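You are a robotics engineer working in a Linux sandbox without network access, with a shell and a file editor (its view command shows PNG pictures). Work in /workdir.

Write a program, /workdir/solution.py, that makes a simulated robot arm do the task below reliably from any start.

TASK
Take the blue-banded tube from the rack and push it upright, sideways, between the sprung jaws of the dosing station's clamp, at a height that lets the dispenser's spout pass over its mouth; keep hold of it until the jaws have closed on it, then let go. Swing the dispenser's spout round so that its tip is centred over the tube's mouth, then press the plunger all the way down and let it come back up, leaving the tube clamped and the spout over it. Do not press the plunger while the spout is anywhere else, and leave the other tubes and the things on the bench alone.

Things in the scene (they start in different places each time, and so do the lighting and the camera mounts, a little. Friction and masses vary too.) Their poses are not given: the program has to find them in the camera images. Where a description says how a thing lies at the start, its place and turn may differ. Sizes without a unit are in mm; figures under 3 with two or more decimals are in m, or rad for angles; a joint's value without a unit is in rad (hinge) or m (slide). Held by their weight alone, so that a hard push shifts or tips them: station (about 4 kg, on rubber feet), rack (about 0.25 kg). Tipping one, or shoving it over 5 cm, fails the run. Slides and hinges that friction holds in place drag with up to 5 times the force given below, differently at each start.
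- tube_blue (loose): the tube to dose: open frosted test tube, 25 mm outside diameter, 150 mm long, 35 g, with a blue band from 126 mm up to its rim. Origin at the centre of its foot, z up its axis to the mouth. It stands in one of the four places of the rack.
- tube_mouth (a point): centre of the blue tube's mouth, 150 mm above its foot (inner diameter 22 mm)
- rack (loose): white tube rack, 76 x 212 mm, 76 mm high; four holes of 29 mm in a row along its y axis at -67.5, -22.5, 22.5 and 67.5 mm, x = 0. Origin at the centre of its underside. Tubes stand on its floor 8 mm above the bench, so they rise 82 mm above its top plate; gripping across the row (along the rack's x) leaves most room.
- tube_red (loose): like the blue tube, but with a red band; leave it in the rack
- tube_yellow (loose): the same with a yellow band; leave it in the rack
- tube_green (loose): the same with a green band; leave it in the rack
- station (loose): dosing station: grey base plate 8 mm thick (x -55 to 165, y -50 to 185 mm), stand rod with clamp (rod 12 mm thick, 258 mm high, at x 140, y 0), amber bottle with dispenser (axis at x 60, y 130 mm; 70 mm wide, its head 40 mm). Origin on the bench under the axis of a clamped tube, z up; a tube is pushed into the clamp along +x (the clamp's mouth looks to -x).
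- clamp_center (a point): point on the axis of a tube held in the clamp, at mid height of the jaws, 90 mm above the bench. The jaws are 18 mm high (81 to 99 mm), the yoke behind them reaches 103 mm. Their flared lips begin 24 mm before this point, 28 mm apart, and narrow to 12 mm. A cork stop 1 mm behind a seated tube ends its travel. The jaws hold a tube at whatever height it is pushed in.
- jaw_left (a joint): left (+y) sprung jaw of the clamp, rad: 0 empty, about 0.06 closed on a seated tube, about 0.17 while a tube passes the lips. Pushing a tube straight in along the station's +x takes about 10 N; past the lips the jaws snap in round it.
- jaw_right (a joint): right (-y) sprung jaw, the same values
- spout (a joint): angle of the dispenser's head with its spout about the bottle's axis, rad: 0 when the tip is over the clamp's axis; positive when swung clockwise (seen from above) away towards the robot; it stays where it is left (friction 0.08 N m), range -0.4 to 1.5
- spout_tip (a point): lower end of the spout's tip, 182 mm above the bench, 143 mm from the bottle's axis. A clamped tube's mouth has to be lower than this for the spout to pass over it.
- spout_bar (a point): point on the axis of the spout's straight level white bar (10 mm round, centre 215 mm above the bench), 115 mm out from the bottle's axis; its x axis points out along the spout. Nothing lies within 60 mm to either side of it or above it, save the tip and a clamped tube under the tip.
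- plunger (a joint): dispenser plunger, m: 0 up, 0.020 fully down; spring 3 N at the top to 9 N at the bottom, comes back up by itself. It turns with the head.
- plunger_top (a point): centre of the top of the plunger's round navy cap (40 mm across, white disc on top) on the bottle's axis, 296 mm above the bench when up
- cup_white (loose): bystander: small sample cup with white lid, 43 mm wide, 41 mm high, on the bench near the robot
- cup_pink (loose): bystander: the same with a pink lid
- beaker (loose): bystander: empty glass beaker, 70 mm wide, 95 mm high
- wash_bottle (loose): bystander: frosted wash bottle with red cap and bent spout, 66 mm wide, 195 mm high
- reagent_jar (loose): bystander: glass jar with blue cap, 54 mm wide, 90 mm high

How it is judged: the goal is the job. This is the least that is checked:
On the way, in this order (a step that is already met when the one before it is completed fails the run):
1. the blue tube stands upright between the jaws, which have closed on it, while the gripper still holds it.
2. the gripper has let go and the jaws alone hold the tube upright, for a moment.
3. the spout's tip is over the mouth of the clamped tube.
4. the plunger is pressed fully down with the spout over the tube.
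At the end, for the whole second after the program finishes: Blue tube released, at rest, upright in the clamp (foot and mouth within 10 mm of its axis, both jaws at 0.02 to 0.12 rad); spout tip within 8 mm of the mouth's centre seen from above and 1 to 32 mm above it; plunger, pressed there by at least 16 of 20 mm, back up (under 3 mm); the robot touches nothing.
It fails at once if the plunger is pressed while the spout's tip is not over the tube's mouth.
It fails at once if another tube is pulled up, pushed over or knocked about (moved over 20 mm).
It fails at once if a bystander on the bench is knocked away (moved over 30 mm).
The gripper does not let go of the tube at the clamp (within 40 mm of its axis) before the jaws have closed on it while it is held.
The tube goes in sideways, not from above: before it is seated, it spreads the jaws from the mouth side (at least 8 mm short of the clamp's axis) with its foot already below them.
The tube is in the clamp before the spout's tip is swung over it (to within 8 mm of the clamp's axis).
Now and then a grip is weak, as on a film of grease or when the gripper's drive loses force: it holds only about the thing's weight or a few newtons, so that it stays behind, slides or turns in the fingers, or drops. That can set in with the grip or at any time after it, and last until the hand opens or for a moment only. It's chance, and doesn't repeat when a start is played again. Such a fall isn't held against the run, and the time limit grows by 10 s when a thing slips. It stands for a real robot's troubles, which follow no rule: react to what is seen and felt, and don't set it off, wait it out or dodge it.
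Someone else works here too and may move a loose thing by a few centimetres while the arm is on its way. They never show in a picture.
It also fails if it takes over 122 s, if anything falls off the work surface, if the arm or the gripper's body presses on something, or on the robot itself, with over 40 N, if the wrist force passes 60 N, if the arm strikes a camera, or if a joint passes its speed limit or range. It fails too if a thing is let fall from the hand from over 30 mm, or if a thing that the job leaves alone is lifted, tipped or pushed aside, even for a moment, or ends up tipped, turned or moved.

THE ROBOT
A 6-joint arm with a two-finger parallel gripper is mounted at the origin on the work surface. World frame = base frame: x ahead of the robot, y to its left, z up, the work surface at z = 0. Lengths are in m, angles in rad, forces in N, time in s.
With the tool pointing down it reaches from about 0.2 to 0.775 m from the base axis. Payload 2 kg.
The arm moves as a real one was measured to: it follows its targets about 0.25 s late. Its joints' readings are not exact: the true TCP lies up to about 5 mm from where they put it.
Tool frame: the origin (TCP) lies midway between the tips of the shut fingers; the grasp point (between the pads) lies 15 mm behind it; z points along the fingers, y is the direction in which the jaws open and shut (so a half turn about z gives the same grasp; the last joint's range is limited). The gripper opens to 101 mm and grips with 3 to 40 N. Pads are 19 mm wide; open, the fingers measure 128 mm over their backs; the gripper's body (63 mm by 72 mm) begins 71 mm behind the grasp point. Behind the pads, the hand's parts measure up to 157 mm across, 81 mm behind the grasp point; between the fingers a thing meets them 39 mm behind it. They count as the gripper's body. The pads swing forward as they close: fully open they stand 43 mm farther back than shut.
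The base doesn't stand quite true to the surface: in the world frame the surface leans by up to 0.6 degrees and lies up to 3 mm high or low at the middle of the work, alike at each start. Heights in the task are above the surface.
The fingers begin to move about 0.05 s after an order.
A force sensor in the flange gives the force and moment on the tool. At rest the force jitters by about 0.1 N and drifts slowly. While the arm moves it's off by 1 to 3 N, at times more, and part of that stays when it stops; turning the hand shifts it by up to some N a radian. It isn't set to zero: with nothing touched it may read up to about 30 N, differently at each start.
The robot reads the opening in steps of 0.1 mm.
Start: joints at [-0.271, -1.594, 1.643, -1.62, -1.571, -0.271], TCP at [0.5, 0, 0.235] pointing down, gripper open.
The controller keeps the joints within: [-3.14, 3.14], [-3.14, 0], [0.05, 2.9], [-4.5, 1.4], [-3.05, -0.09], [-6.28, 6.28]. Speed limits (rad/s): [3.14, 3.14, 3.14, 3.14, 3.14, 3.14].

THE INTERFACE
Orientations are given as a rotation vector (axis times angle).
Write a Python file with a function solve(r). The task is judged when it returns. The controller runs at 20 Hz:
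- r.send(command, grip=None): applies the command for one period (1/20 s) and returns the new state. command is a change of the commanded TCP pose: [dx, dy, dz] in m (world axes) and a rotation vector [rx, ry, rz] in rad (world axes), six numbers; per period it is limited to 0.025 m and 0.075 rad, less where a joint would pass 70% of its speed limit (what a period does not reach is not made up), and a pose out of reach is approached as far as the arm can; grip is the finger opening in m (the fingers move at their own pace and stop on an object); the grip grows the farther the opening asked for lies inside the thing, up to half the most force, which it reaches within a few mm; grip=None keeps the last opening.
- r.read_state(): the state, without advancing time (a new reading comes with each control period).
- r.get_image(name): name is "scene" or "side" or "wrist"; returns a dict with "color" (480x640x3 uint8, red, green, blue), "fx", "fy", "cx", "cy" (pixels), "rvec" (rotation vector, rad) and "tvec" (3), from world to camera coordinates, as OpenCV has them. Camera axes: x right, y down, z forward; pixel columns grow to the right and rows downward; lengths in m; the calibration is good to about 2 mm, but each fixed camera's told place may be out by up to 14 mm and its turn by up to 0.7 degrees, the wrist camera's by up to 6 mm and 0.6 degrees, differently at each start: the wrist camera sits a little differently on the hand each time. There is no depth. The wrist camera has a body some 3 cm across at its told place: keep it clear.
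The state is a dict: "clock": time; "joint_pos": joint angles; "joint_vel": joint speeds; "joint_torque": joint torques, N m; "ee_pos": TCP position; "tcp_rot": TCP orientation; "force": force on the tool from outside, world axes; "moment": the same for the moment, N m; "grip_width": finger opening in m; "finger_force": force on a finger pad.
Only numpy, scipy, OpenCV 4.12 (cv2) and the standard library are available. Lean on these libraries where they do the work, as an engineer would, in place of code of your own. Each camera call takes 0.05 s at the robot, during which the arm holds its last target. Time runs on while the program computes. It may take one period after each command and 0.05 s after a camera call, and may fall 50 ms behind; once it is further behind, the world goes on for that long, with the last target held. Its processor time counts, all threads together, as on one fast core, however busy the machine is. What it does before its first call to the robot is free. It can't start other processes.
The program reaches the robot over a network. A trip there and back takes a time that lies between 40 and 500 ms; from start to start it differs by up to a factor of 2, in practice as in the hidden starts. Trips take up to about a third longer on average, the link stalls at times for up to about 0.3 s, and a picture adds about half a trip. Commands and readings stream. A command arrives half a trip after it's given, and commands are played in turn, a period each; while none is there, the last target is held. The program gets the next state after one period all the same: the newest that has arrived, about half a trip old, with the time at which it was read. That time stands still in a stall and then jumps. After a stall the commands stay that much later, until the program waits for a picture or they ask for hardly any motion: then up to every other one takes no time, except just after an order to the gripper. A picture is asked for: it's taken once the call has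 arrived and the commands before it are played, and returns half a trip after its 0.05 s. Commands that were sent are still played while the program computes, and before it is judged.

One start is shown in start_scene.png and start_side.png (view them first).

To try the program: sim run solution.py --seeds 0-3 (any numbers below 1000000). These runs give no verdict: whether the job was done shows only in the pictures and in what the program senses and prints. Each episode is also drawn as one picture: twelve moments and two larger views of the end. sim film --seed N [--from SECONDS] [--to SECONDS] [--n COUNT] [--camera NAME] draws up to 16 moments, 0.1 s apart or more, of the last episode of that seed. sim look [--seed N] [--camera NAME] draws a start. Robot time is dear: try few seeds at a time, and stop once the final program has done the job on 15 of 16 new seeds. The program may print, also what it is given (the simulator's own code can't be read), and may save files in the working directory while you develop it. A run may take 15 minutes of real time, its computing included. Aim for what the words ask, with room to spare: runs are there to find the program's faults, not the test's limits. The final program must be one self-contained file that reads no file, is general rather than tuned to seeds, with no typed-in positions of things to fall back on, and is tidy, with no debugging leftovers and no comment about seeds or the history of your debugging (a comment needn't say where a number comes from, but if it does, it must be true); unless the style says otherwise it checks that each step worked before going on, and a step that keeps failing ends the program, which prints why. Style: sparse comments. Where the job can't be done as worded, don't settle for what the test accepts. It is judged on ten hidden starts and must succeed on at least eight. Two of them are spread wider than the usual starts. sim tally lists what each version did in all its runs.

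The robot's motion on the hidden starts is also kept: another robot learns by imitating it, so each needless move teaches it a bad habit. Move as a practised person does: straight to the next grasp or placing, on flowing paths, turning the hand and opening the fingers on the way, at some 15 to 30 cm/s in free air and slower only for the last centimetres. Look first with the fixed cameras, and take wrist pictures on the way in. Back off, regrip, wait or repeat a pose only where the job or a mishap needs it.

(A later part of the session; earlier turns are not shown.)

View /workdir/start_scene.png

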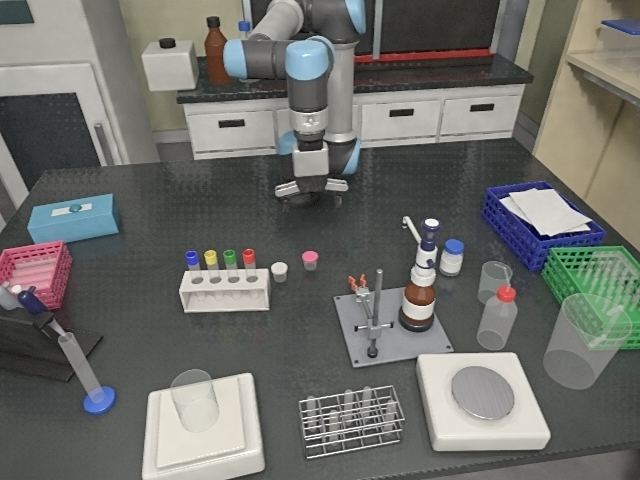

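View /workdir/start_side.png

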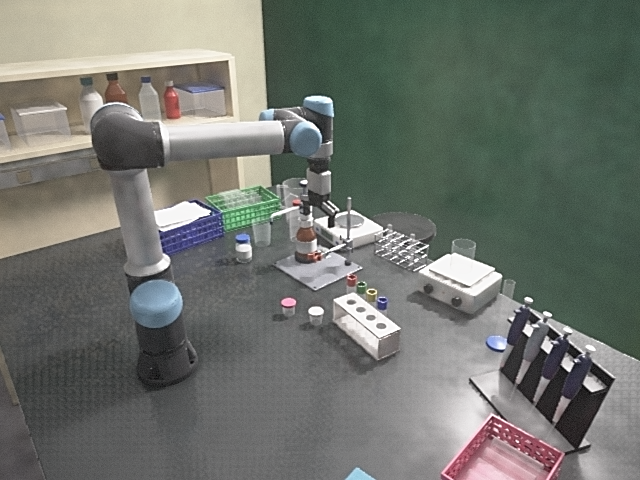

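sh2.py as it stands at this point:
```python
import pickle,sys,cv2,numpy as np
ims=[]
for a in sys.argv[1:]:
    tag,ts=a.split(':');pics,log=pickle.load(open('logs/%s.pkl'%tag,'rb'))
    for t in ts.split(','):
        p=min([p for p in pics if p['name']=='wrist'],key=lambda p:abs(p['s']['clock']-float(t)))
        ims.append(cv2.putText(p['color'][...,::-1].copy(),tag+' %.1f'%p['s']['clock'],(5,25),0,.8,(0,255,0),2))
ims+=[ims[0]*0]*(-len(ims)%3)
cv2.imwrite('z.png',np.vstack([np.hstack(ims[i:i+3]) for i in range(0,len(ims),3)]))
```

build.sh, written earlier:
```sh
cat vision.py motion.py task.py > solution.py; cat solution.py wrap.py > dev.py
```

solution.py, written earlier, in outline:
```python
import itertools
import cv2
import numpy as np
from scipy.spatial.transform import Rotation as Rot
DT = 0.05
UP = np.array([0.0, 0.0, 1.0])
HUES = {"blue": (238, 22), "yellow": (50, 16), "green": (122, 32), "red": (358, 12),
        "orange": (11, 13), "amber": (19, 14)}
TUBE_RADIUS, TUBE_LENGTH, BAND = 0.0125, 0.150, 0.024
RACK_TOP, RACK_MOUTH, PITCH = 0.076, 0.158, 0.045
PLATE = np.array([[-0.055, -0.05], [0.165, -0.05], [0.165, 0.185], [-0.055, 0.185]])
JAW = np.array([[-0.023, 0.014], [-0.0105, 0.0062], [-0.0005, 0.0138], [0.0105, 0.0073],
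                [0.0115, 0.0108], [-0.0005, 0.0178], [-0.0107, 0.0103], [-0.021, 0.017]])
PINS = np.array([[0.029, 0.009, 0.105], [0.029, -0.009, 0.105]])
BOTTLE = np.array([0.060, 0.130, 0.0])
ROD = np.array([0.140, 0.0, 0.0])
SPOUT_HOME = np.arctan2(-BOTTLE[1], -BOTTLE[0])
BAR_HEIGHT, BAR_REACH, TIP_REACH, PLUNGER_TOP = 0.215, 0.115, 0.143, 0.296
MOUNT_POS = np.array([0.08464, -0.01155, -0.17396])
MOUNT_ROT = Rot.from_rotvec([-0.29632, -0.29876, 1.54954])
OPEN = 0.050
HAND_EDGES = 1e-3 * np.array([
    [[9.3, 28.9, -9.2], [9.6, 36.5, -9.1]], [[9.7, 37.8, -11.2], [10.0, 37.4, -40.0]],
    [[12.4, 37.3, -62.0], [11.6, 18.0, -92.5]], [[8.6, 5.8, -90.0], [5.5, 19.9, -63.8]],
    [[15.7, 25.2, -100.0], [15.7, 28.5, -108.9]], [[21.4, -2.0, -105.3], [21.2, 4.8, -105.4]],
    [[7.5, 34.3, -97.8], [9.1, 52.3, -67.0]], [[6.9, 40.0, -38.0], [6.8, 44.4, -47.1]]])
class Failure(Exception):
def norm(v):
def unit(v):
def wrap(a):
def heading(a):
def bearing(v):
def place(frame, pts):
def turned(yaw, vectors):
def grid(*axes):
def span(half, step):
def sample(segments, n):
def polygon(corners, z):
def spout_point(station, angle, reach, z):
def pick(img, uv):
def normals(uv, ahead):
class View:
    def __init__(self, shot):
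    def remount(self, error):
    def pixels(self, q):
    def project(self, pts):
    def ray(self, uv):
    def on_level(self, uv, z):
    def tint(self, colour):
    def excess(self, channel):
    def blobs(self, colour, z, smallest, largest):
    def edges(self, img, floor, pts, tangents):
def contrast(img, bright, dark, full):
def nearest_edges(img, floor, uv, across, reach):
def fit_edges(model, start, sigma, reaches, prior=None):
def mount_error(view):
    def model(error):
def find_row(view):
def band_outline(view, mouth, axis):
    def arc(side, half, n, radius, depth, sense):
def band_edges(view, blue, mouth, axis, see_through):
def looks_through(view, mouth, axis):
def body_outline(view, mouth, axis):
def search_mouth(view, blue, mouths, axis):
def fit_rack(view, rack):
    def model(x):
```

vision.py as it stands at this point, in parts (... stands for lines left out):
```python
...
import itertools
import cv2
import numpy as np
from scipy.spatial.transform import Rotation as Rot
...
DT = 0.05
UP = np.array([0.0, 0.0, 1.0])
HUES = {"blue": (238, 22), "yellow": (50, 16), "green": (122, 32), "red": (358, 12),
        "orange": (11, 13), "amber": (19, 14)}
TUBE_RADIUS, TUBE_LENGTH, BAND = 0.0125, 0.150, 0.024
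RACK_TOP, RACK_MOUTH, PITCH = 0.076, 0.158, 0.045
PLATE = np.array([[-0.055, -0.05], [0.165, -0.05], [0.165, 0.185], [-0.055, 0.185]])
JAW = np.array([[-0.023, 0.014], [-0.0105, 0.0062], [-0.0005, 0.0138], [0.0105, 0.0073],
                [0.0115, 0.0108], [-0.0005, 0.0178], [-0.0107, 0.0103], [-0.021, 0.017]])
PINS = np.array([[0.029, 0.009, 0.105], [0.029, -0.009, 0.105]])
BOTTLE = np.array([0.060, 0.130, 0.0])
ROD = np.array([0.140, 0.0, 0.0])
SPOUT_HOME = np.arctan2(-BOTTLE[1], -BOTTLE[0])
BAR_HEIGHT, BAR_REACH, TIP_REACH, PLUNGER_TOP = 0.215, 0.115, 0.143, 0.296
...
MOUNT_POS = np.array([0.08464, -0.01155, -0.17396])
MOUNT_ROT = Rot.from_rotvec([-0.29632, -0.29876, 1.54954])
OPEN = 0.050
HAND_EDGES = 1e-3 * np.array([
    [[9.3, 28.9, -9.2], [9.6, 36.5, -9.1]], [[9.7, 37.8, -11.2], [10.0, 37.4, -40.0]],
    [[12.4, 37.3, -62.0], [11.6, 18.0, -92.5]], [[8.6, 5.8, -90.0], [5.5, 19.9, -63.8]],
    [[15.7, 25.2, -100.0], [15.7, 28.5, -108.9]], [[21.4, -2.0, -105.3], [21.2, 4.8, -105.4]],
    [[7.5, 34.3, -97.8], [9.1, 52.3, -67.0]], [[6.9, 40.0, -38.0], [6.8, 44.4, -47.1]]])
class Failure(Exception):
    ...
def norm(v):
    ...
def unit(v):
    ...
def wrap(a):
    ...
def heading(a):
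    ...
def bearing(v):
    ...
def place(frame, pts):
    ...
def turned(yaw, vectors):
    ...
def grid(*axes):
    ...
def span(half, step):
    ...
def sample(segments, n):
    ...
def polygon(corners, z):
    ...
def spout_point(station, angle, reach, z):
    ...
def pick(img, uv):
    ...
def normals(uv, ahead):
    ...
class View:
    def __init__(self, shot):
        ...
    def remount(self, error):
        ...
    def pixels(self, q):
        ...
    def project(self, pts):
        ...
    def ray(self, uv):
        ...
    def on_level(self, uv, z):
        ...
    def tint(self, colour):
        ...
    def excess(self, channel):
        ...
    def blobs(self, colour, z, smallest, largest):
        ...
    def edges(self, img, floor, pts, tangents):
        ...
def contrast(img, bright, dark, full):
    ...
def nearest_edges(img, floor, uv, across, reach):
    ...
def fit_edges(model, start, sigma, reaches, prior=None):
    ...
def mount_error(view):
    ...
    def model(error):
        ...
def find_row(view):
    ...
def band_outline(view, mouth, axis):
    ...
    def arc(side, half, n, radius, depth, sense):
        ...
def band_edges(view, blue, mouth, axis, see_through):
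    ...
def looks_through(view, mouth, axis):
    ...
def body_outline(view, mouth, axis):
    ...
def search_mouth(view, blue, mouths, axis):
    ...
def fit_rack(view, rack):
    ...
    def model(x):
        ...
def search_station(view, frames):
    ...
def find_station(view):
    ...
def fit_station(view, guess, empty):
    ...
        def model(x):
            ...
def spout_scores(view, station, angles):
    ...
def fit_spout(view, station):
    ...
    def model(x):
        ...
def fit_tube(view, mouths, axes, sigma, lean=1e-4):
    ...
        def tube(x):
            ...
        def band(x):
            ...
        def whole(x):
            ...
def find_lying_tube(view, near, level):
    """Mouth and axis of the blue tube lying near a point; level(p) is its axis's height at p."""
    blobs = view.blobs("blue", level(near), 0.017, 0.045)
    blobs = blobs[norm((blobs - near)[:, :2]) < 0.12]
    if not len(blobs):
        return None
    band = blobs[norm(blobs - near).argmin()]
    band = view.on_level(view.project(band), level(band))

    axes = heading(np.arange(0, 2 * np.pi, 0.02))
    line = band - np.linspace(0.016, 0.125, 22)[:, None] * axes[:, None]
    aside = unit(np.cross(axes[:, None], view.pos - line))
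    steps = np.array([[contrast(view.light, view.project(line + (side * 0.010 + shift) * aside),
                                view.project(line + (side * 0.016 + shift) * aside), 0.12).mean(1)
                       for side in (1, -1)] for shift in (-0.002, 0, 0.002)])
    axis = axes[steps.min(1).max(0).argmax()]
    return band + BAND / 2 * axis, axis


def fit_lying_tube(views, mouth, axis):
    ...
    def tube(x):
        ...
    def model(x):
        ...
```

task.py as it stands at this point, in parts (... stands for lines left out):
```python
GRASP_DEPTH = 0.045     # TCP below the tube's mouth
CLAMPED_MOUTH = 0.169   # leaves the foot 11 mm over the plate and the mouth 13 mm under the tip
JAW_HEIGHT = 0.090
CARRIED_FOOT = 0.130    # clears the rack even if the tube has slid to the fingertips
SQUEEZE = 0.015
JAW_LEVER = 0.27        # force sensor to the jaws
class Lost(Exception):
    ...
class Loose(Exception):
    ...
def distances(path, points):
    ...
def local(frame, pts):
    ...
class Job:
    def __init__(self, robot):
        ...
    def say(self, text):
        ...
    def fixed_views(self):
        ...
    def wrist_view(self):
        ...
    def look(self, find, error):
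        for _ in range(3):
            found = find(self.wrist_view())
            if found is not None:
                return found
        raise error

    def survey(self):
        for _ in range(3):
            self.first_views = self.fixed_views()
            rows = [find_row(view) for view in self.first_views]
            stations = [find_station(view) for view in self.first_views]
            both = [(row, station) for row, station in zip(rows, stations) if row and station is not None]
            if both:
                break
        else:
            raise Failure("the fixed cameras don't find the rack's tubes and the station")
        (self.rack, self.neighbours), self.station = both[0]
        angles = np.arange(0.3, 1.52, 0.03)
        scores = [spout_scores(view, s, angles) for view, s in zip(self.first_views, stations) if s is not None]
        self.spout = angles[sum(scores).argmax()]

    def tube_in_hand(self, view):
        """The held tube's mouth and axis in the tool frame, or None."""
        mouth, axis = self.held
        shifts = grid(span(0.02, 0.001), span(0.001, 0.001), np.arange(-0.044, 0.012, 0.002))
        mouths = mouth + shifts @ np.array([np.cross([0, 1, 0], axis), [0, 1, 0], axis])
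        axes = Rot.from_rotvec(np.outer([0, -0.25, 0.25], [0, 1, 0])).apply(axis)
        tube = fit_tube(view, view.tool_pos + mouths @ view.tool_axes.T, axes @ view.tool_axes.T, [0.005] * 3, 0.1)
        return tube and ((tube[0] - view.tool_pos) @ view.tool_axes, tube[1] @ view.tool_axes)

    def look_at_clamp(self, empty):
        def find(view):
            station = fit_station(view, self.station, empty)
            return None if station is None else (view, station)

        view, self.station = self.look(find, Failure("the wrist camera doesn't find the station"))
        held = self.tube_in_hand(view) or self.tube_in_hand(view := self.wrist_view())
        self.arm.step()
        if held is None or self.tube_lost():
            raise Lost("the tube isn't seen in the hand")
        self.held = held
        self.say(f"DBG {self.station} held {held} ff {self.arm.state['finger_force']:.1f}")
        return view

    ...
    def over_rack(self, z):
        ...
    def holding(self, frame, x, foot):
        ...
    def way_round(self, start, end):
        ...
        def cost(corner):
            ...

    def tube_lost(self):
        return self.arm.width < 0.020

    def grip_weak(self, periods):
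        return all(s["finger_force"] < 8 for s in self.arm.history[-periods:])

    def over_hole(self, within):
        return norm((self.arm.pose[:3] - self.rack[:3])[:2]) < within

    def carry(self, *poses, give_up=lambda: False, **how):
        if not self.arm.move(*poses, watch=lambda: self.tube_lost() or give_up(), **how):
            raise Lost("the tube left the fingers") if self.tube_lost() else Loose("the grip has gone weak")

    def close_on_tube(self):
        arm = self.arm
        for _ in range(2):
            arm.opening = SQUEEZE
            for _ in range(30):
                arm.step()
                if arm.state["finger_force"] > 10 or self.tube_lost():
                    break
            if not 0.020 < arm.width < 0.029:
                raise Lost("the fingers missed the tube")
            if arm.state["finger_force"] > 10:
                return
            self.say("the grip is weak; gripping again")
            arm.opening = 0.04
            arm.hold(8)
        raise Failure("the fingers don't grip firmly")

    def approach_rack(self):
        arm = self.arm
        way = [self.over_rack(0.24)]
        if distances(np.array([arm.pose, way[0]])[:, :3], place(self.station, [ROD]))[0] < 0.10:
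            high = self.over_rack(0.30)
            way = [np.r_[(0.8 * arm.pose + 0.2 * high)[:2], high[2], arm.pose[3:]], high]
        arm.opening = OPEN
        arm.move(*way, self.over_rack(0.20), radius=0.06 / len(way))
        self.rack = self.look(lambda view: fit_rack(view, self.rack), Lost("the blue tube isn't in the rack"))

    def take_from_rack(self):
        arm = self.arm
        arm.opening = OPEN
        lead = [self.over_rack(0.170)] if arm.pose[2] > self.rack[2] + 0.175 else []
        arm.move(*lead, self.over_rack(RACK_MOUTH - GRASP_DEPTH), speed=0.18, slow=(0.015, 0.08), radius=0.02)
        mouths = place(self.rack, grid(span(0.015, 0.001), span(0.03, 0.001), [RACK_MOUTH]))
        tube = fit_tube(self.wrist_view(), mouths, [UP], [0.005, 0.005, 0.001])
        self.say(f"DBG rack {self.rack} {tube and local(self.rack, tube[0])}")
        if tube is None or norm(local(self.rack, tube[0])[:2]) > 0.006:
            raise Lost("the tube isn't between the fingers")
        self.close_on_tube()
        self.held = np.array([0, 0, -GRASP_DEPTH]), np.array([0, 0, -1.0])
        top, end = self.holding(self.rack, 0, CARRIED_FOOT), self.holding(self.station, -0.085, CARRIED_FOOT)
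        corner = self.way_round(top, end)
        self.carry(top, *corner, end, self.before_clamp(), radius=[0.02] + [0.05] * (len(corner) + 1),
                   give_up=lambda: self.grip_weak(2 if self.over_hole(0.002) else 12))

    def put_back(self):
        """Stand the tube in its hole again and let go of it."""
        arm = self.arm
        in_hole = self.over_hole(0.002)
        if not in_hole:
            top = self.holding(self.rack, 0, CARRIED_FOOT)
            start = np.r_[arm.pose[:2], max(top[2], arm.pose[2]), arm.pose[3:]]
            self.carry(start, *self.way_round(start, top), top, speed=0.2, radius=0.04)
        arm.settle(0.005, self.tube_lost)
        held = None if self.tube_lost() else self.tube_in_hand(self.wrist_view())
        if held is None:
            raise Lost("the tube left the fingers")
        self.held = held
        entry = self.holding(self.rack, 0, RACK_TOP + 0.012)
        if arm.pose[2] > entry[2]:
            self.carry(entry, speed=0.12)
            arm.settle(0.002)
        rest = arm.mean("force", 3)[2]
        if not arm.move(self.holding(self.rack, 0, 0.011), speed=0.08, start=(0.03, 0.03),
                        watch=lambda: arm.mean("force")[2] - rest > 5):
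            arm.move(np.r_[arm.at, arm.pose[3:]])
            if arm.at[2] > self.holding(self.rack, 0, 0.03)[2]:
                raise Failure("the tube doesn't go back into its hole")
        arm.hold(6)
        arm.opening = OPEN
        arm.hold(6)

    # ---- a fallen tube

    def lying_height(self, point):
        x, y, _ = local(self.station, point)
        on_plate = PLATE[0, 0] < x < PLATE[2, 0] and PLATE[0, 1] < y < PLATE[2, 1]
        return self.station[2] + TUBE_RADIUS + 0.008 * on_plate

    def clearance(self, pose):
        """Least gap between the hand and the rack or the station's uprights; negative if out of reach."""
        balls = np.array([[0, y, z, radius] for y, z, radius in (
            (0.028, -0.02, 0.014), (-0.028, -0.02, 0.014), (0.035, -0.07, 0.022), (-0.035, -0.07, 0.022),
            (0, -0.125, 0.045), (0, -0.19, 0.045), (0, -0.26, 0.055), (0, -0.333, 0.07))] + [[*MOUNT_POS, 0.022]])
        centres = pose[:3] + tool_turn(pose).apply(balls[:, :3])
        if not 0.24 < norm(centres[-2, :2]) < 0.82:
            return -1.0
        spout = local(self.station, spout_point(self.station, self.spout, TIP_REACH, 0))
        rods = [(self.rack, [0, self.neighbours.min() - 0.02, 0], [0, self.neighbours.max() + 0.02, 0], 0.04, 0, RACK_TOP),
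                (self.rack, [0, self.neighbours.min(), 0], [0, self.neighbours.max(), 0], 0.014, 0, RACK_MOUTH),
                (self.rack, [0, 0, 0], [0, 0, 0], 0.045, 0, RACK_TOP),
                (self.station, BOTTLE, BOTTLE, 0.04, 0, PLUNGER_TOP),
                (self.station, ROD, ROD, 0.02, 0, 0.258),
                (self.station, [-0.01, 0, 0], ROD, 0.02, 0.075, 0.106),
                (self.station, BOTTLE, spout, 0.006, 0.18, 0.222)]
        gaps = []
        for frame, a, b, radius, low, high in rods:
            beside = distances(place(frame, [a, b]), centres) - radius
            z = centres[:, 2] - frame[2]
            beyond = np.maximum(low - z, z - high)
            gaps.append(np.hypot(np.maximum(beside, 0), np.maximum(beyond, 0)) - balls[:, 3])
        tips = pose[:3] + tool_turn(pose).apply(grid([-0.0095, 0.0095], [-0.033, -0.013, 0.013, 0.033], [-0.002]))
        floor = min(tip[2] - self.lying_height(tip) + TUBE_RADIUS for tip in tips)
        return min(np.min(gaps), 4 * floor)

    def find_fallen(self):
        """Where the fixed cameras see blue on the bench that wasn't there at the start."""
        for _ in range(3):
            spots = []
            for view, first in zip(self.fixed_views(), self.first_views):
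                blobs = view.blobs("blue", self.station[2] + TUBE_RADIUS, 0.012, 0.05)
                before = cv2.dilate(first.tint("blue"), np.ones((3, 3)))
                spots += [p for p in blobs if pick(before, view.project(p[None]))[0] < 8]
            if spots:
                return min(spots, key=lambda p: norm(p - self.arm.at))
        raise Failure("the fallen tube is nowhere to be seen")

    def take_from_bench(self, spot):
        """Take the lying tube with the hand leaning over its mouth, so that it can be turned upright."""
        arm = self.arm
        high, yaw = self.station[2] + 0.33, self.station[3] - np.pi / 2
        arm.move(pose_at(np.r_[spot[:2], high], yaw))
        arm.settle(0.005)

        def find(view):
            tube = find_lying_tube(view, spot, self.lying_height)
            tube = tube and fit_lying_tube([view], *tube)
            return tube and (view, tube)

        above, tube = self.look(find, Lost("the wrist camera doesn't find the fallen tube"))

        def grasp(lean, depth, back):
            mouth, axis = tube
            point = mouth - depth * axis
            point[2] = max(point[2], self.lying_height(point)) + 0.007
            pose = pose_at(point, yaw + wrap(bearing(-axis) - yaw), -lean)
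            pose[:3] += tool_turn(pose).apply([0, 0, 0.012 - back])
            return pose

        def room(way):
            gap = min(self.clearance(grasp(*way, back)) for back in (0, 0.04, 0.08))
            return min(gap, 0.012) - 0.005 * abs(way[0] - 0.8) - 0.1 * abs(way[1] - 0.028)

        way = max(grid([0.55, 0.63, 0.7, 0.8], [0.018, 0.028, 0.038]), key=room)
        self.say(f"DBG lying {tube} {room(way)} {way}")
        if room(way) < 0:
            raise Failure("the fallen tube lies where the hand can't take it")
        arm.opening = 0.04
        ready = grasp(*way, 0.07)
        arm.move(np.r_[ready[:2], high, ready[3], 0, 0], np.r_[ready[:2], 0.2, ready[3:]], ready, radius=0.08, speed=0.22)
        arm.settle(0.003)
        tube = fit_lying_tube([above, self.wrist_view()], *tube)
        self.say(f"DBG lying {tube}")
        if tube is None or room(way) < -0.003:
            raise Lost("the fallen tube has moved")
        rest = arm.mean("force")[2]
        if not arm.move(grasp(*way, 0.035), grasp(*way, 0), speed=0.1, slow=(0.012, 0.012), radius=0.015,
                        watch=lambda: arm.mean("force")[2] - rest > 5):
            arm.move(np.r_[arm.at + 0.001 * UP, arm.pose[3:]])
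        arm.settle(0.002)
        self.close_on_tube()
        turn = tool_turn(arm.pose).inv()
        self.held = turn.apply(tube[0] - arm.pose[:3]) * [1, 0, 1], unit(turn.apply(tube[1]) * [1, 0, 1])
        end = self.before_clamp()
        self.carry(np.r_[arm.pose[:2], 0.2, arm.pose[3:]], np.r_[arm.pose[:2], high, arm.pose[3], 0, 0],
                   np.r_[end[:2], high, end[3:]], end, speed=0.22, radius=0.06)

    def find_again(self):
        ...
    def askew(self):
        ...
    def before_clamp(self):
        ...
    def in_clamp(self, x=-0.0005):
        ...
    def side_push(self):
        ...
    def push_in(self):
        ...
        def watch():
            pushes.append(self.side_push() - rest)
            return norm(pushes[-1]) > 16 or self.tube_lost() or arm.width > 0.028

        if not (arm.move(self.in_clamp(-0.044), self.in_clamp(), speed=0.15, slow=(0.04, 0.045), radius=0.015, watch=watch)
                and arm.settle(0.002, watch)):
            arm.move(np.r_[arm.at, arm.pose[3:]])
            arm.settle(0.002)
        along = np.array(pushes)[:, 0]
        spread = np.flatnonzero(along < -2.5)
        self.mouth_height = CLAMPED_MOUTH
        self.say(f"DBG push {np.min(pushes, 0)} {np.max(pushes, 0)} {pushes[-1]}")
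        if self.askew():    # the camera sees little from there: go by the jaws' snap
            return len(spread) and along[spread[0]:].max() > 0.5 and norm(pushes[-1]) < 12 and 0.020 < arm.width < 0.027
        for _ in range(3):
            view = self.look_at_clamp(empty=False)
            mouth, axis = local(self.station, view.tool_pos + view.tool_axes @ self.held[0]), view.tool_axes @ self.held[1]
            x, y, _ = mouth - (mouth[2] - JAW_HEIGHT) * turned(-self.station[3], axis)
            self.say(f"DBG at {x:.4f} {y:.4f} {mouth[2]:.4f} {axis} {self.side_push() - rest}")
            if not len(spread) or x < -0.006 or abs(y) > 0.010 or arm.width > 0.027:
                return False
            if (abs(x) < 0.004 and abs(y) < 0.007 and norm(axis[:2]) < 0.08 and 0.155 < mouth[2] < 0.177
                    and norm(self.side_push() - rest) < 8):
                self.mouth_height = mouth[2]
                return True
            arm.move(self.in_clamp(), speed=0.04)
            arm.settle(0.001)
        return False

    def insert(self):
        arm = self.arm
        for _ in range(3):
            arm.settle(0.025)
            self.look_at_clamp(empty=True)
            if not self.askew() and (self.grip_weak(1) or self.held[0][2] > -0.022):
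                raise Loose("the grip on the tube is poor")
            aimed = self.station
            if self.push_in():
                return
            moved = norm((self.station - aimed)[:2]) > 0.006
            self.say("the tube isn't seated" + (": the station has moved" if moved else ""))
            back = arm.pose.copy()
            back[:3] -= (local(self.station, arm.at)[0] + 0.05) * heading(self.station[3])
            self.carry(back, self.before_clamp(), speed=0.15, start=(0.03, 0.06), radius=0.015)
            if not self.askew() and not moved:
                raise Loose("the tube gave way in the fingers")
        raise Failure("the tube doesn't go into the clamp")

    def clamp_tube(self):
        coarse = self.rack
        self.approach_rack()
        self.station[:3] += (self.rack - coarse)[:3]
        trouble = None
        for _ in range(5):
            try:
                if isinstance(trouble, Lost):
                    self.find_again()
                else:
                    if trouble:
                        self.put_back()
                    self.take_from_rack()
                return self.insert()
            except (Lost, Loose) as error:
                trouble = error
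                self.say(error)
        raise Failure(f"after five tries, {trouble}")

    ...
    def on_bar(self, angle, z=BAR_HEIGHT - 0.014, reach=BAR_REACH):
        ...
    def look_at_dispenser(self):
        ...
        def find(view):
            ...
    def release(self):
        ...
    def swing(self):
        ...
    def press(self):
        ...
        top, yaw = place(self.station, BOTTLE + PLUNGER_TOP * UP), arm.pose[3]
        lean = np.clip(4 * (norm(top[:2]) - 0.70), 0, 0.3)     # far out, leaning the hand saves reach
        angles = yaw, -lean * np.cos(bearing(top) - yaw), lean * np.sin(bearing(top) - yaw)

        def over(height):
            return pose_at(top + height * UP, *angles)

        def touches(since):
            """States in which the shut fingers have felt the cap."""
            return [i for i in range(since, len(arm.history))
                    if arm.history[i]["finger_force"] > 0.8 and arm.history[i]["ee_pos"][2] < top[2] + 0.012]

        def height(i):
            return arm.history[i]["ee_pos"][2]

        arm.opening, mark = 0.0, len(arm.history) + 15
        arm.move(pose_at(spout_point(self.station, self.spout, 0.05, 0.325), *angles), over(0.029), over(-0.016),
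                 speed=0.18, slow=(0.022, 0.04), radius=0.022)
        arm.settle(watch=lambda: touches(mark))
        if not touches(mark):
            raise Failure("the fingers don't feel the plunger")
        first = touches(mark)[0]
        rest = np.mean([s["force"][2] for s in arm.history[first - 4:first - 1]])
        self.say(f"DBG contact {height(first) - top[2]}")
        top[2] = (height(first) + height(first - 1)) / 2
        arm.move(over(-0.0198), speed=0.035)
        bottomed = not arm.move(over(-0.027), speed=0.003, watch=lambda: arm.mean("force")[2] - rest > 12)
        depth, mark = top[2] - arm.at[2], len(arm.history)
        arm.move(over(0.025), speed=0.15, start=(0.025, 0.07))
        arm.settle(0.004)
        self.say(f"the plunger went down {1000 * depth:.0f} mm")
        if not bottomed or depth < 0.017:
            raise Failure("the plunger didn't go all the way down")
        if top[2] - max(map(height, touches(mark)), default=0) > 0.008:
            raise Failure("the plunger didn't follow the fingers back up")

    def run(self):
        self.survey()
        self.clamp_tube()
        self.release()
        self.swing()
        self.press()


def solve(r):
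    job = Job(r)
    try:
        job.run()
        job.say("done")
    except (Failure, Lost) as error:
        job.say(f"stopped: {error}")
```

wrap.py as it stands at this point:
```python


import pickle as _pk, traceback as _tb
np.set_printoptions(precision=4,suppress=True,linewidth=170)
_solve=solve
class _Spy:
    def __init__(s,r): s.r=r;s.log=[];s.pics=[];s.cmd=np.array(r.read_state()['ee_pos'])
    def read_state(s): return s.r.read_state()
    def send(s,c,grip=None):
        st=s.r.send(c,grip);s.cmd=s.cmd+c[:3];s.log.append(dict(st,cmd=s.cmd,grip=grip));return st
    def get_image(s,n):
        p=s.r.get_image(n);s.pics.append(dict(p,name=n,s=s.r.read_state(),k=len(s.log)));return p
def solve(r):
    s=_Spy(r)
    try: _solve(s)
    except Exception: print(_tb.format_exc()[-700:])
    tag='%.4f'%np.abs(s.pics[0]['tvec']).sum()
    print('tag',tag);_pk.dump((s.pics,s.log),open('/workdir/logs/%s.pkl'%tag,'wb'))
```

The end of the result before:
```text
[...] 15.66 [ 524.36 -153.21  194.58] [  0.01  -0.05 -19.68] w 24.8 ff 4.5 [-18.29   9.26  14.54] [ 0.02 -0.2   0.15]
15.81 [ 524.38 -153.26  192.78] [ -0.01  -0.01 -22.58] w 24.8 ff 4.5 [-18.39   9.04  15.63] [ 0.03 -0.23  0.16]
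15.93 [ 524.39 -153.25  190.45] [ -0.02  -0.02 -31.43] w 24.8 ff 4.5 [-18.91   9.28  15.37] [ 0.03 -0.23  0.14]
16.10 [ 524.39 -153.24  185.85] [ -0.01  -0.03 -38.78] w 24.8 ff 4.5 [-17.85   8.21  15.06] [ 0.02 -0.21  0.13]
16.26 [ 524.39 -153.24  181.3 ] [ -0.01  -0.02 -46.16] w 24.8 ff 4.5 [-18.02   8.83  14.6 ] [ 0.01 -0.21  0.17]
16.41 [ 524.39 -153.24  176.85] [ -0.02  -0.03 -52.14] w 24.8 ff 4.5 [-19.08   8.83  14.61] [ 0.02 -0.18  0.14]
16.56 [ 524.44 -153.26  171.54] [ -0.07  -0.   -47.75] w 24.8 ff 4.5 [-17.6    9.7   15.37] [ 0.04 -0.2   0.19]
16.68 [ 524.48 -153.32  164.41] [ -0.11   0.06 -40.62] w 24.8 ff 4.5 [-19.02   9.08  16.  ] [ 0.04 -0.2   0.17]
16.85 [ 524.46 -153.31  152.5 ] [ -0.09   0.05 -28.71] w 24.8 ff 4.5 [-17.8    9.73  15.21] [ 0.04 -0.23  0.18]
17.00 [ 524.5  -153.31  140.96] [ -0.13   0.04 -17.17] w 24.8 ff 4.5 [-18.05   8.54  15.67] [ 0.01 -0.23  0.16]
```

```bash
cd /workdir; python3 - <<'E'
s=open('vision.py').read()
s=s.replace("[:, :2]) < 0.12]","[:, :2]) < 0.25]")
s+='''

def find_cups(view, z):
    """Round lids of the sample cups' size, taken to lie at height z."""
    radius = 0.0215 * view.f[0] / (view.pos[2] - z)
    grey = cv2.cvtColor(view.rgb.astype(np.uint8), cv2.COLOR_RGB2GRAY)
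    circles = cv2.HoughCircles(grey, cv2.HOUGH_GRADIENT_ALT, 1.5, radius, param1=100, param2=0.8,
                               minRadius=int(0.75 * radius), maxRadius=int(1.2 * radius))
    return [] if circles is None else view.on_level(circles[0, :, :2], z)
'''
open('vision.py','w').write(s)

s=open('task.py').read()
def rep(a,b):
    global s
    assert s.count(a)==1,(a,s.count(a));s=s.replace(a,b)
a=s.index("    def survey");b=s.index("    def tube_in_hand")
s=s[:a]+'''    def survey(self):
        for _ in range(3):
            self.first_views = self.fixed_views()
            rows = {view: row for view in self.first_views if (row := find_row(view))}
            stations = {view: frame for view in self.first_views if (frame := find_station(view)) is not None}
            if rows and stations:
                break
        else:
            raise Failure("the fixed cameras don't find the " + ("station" if rows else "tubes in their rack"))
        both = [view for view in rows if view in stations]
        self.same_camera = bool(both)
        self.rack, self.neighbours = rows[(both or list(rows))[0]]
        self.station = stations[(both or list(stations))[0]]
        angles = np.arange(0.3, 1.52, 0.03)
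        self.spout = angles[sum(spout_scores(view, frame, angles) for view, frame in stations.items()).argmax()]

'''+s[b:]
rep('''        coarse = self.rack
        self.approach_rack()
        self.station[:3] += (self.rack - coarse)[:3]
''','''        self.approach_rack()
''')
rep('''        self.rack = self.look(lambda view: fit_rack(view, self.rack), Lost("the blue tube isn't in the rack"))
''','''        coarse = self.rack
        self.rack = self.look(lambda view: fit_rack(view, coarse), Failure("the wrist camera doesn't find the blue tube"))
        if self.same_camera:    # it is out by much the same at the station
            self.station[:2] += (self.rack - coarse)[:2]
        self.station[2] = self.rack[2]
''')
rep("except (Failure, Lost) as error","except Failure as error")
rep('''        top, end = self.holding(self.rack, 0, CARRIED_FOOT), self.holding(self.station, -0.085, CARRIED_FOOT)
        corner = self.way_round(top, end)
        self.carry(top, *corner, end, self.before_clamp(), radius=[0.02] + [0.05] * (len(corner) + 1),
                   give_up=lambda: self.grip_weak(2 if self.over_hole(0.002) else 12))
''','''        self.carry_to_clamp()

    def carry_to_clamp(self):
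        top, end = self.over_rack(CARRIED_FOOT + TUBE_LENGTH - GRASP_DEPTH), self.holding(self.station, -0.085, CARRIED_FOOT)
        corner = self.way_round(top, end)
        self.carry(top, *corner, end, self.before_clamp(), radius=[0.02] + [0.05] * (len(corner) + 1),
                   give_up=lambda: self.grip_weak(2 if self.over_hole() else 12))
''')
rep('''    def over_hole(self, within):
        return norm((self.arm.pose[:3] - self.rack[:3])[:2]) < within
''','''    def over_hole(self):
        return norm((self.arm.pose[:3] - self.rack[:3])[:2]) < 0.002

    def grip_sound(self):
        return not self.grip_weak(1) and self.held[0][2] < -0.022
''')
a=s.index("    def put_back");b=s.index("        entry = self.holding")
s=s[:a]+'''    def grip_anew(self):
        """Stand the tube in its hole and take it afresh, unless the grip only flagged for a moment."""
        arm = self.arm
        still_in_hole = self.over_hole()
        if not still_in_hole:
            top = self.holding(self.rack, 0, CARRIED_FOOT)
            start = np.r_[arm.pose[:2], max(top[2], arm.pose[2]), arm.pose[3:]]
            self.carry(start, *self.way_round(start, top), top, speed=0.2, radius=0.04)
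        arm.settle(0.005, self.tube_lost)
        held = None if self.tube_lost() else self.tube_in_hand(self.wrist_view())
        if held is None:
            raise Lost("the tube left the fingers")
        self.held = held
        if still_in_hole and self.grip_sound() and held[0][2] < -0.035:
            return self.carry_to_clamp()
'''+s[b:]
rep('''        arm.hold(6)
        arm.opening = OPEN
        arm.hold(6)
''','''        arm.hold(6)
        arm.opening = OPEN
        arm.hold(4)
        self.take_from_rack()
''')
rep('''                if isinstance(trouble, Lost):
                    self.find_again()
                else:
                    if trouble:
                        self.put_back()
                    self.take_from_rack()
                return self.insert()
            except (Lost, Loose) as error:
                trouble = error
                self.say(error)
        raise Failure(f"after five tries, {trouble}")''','''                fetch()
                return self.insert()
            except (Lost, Loose) as trouble:
                self.say(trouble)
                fetch = self.find_again if isinstance(trouble, Lost) else self.grip_anew
        raise Failure("the tube keeps getting away")''')
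rep("        trouble = None\n        for _ in range(5):","        fetch = self.take_from_rack\n        for _ in range(6):")
a=s.index("    def insert");b=s.index("    def clamp_tube")
s=s[:a]+'''    def insert(self):
        arm = self.arm
        misses = 0
        for _ in range(4):
            arm.settle(0.025)
            self.look_at_clamp(empty=True)
            if not self.askew() and (misses > 1 or not self.grip_sound()):
                raise Loose("the grip on the tube is poor")
            aimed = self.station
            if self.push_in():
                return
            moved = norm((self.station - aimed)[:2]) > 0.006
            misses += not moved
            self.say("the tube isn't seated" + (": the station has moved" if moved else ""))
            back = arm.pose.copy()
            back[:3] -= max(local(self.station, arm.at)[0] + 0.05, 0) * heading(self.station[3])
            self.carry(back, self.before_clamp(), speed=0.15, start=(0.03, 0.06), radius=0.015)
        raise Failure("the tube doesn't go into the clamp")

'''+s[b:]
rep("norm(pushes[-1]) > 16 or self.tube_lost() or arm.width > 0.028","norm(pushes[-1]) > 16 or self.grip_weak(2)")
rep("abs(y) > 0.010","abs(y) > 0.011");rep("abs(y) < 0.007","abs(y) < 0.008")
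# fallen tube
rep("def clearance(self, pose):","def clearance(self, pose, cups):")
rep("the hand and the rack or the station's uprights; negative if out of reach","the hand and the things around it; negative if the pose is out of reach")
rep("        gaps = []\n","        rods += [(np.r_[cup[:2], self.station[2], 0], [0, 0, 0], [0, 0, 0], 0.0215, 0, CUP_HEIGHT) for cup in cups]\n        gaps = []\n")
rep("SQUEEZE = ","CUP_HEIGHT = 0.041\nSQUEEZE = ")
rep('''        def grasp(lean, depth, back):''','''        cups = find_cups(above, self.station[2] + CUP_HEIGHT)

        def grasp(lean, depth, height):''')
rep("Lost(\"the wrist camera doesn't find the fallen tube\"))\n\n","Lost(\"the wrist camera doesn't find the fallen tube\"))\n")
rep("self.lying_height(point)) + 0.007","self.lying_height(point)) + 0.007 + height")
rep("0.012 - back]","0.012]")
rep("self.clearance(grasp(*way, back)) for back in (0, 0.04, 0.08)","self.clearance(grasp(*way, height), cups) for height in (0, 0.035, 0.07, 0.11)")
rep("ready = grasp(*way, 0.07)","ready = grasp(*way, 0.06)")
rep("grasp(*way, 0.035), grasp(*way, 0), speed=0.1, slow=(0.012, 0.012)","grasp(*way, 0.03), grasp(*way, 0), speed=0.1, slow=(0.010, 0.012)")
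rep("{room(way)} {way}","{room(way)} {way} {cups}")
a=s.index("    def find_fallen");b=s.index("    def take_from_bench")
s=s[:a]+'''    def find_fallen(self):
        """Where the fixed cameras see blue on the bench that wasn't there at first, else under the hand."""
        spots = []
        for view, first in zip(self.fixed_views(), self.first_views):
            blobs = view.blobs("blue", self.station[2] + TUBE_RADIUS, 0.012, 0.05)
            before = cv2.dilate(first.tint("blue"), np.ones((3, 3)))
            spots += [p for p in blobs if pick(before, view.project(p[None]))[0] < 8]
        spot = min(spots, key=lambda p: norm(p - self.arm.at), default=self.arm.at)
        if not 0.25 < norm(spot[:2]) < 0.74:
            raise Failure("the fallen tube lies out of reach")
        return spot

'''+s[b:]
# press
a=s.index("        def touches");b=s.index("    def run(self)")
s=s[:a]+'''        def touches(since):
            """States in which the shut fingers have felt the cap."""
            return [i for i, s in enumerate(arm.history[since:], since)
                    if s["finger_force"] > 0.8 and norm((s["ee_pos"] - top)[:2]) < 0.015]

        def height(i):
            return arm.history[i]["ee_pos"][2]

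        arm.opening, mark = 0.0, len(arm.history)
        arm.move(pose_at(spout_point(self.station, self.spout, 0.05, 0.325), *angles), over(0.029), over(-0.016),
                 speed=0.18, slow=(0.022, 0.04), radius=0.022)
        arm.settle(watch=lambda: touches(mark))
        if not touches(mark):
            raise Failure("the fingers don't feel the plunger")
        first = touches(mark)[0]
        rest = np.mean([s["force"][2] for s in arm.history[first - 4:first - 1]])
        self.say(f"DBG contact {height(first) - top[2]} lean {lean}")
        top[2] = max(height(first), min(height(first - 1) - 0.001, top[2]))
        arm.move(over(-0.020), speed=0.035)
        bottomed = not arm.move(over(-0.030), speed=0.003, watch=lambda: arm.mean("force")[2] - rest > 12)
        depth = top[2] - arm.at[2]
        arm.move(over(0.025), speed=0.15, start=(0.025, 0.07))
        arm.settle(0.004)
        self.say(f"the plunger went down {1000 * depth:.0f} mm")
        if not bottomed or depth < 0.017:
            raise Failure("the plunger didn't go all the way down")
        arm.step()
        if height(min(touches(mark)[-1] + 1, len(arm.history) - 1)) < top[2] - 0.004:
            raise Failure("the plunger didn't follow the fingers back up")

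'''+s[b:].replace("",'')
s=s.replace("        arm.step()\n        if height(min","        if height(min")
open('task.py','w').write(s)
E
sh build.sh; python3 - <<'E'
import pickle,sys
sys.path.insert(0,'/workdir')
from solution import *
np.set_printoptions(precision=3,suppress=True)
for tag,t in (('1.7649',10),('1.7649',20),('1.7531',12.3),('1.7475',10.7),('1.7785',12)):
    pics,log=pickle.load(open('/workdir/logs/%s.pkl'%tag,'rb'));W=[p for p in pics if p['name']=='wrist'];e=mount_error(View(W[0]))
    v=View(min(W,key=lambda p:abs(p['s']['clock']-t)));v.remount(e);c=find_cups(v,.048);print(tag,c,len(c) and v.project(c))
E
python3 sh2.py 1.7649:10,20 1.7531:12.3 1.7475:10.7 1.7785:12
```

View /workdir/z.png

```text
1.7649 [[ 0.399  0.041  0.048]
 [ 0.431 -0.08   0.048]
 [ 0.693  0.376  0.048]] [[345.  181.5]
 [312.   51. ]
 [109.5 439.5]]
1.7649 [[0.695 0.378 0.048]] [[ 51.  421.5]]
1.7531 [[ 0.399 -0.134  0.048]
 [ 0.697  0.319  0.048]
 [ 0.415 -0.026  0.048]
 [ 0.434 -0.128  0.048]] [[492.  177. ]
 [123.  441. ]
 [435.  267. ]
 [457.5 172.5]]
1.7475 [[ 0.41  -0.024  0.048]
 [ 0.635  0.268  0.048]
 [ 0.651  0.329  0.048]
 [ 0.578  0.419  0.048]
 [ 0.374 -0.153  0.048]] [[420.  141. ]
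 [165.  351. ]
 [148.5 390. ]
 [201.  454.5]
 [499.5   4.5]]
1.7785 [[0.461 0.032 0.048]
 [0.414 0.348 0.048]
 [0.678 0.486 0.048]] [[379.5  91.5]
 [354.  378. ]
 [120.  435. ]]
```

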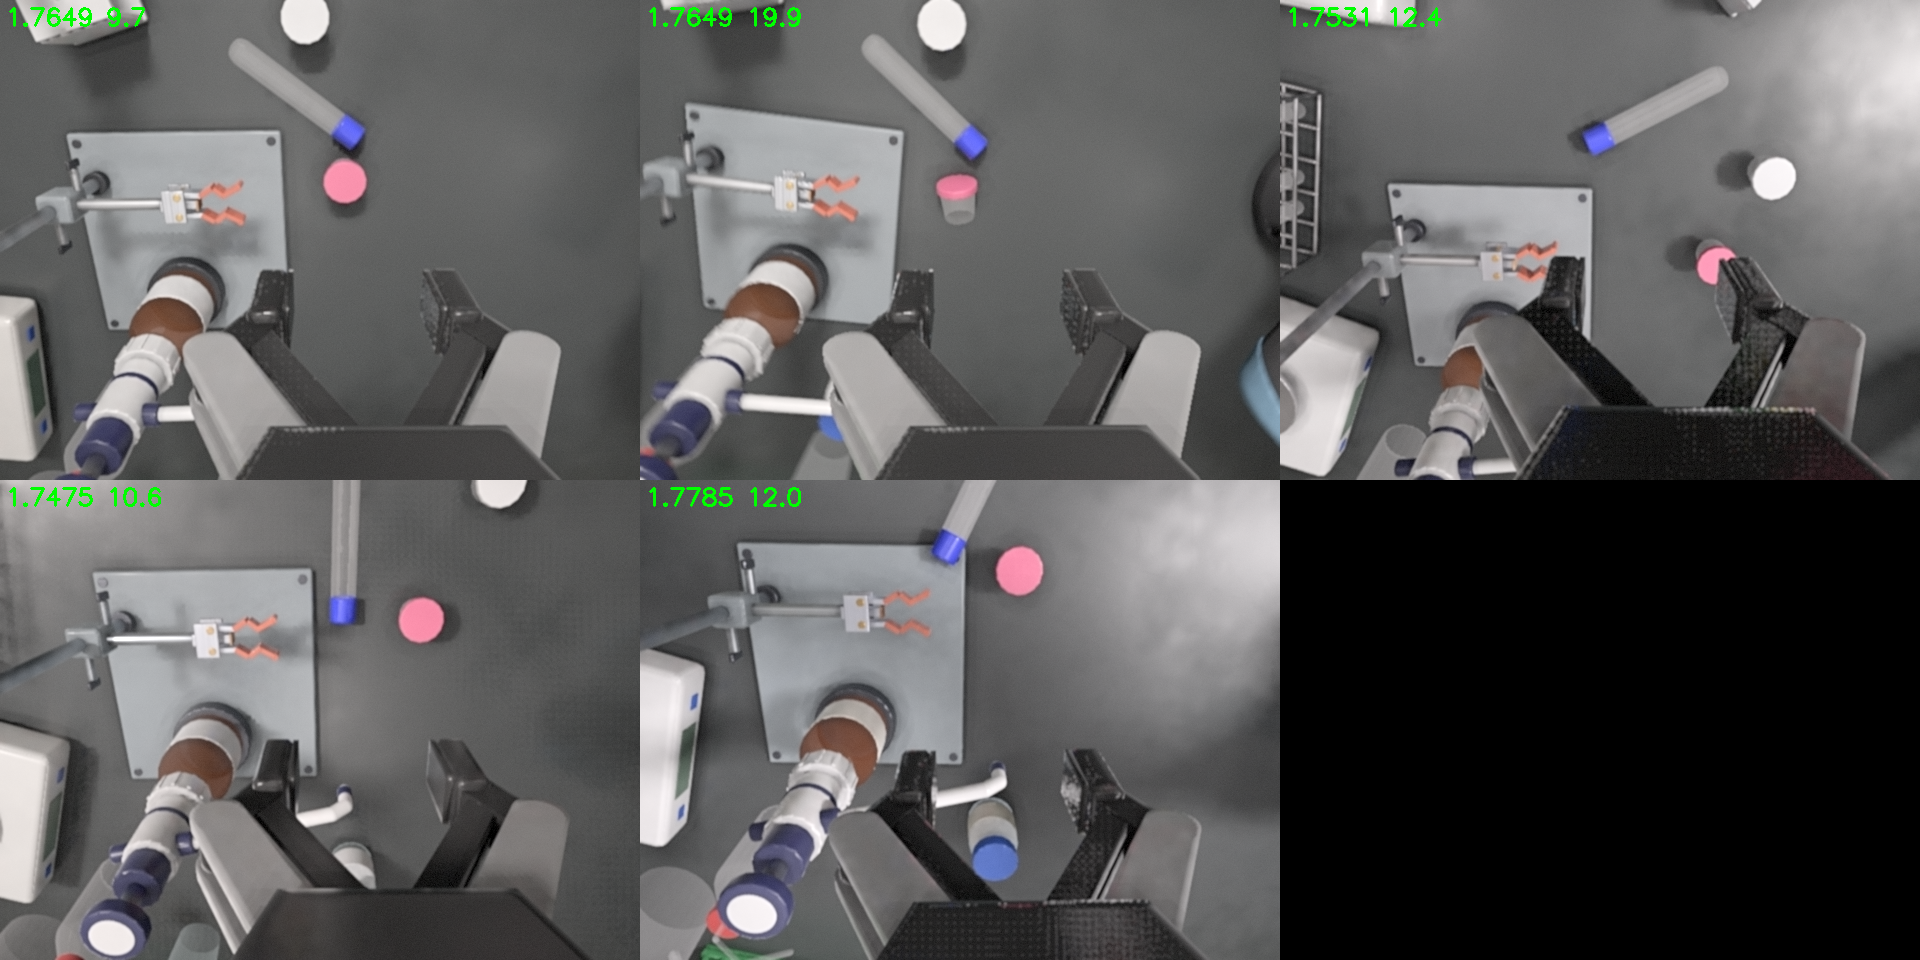

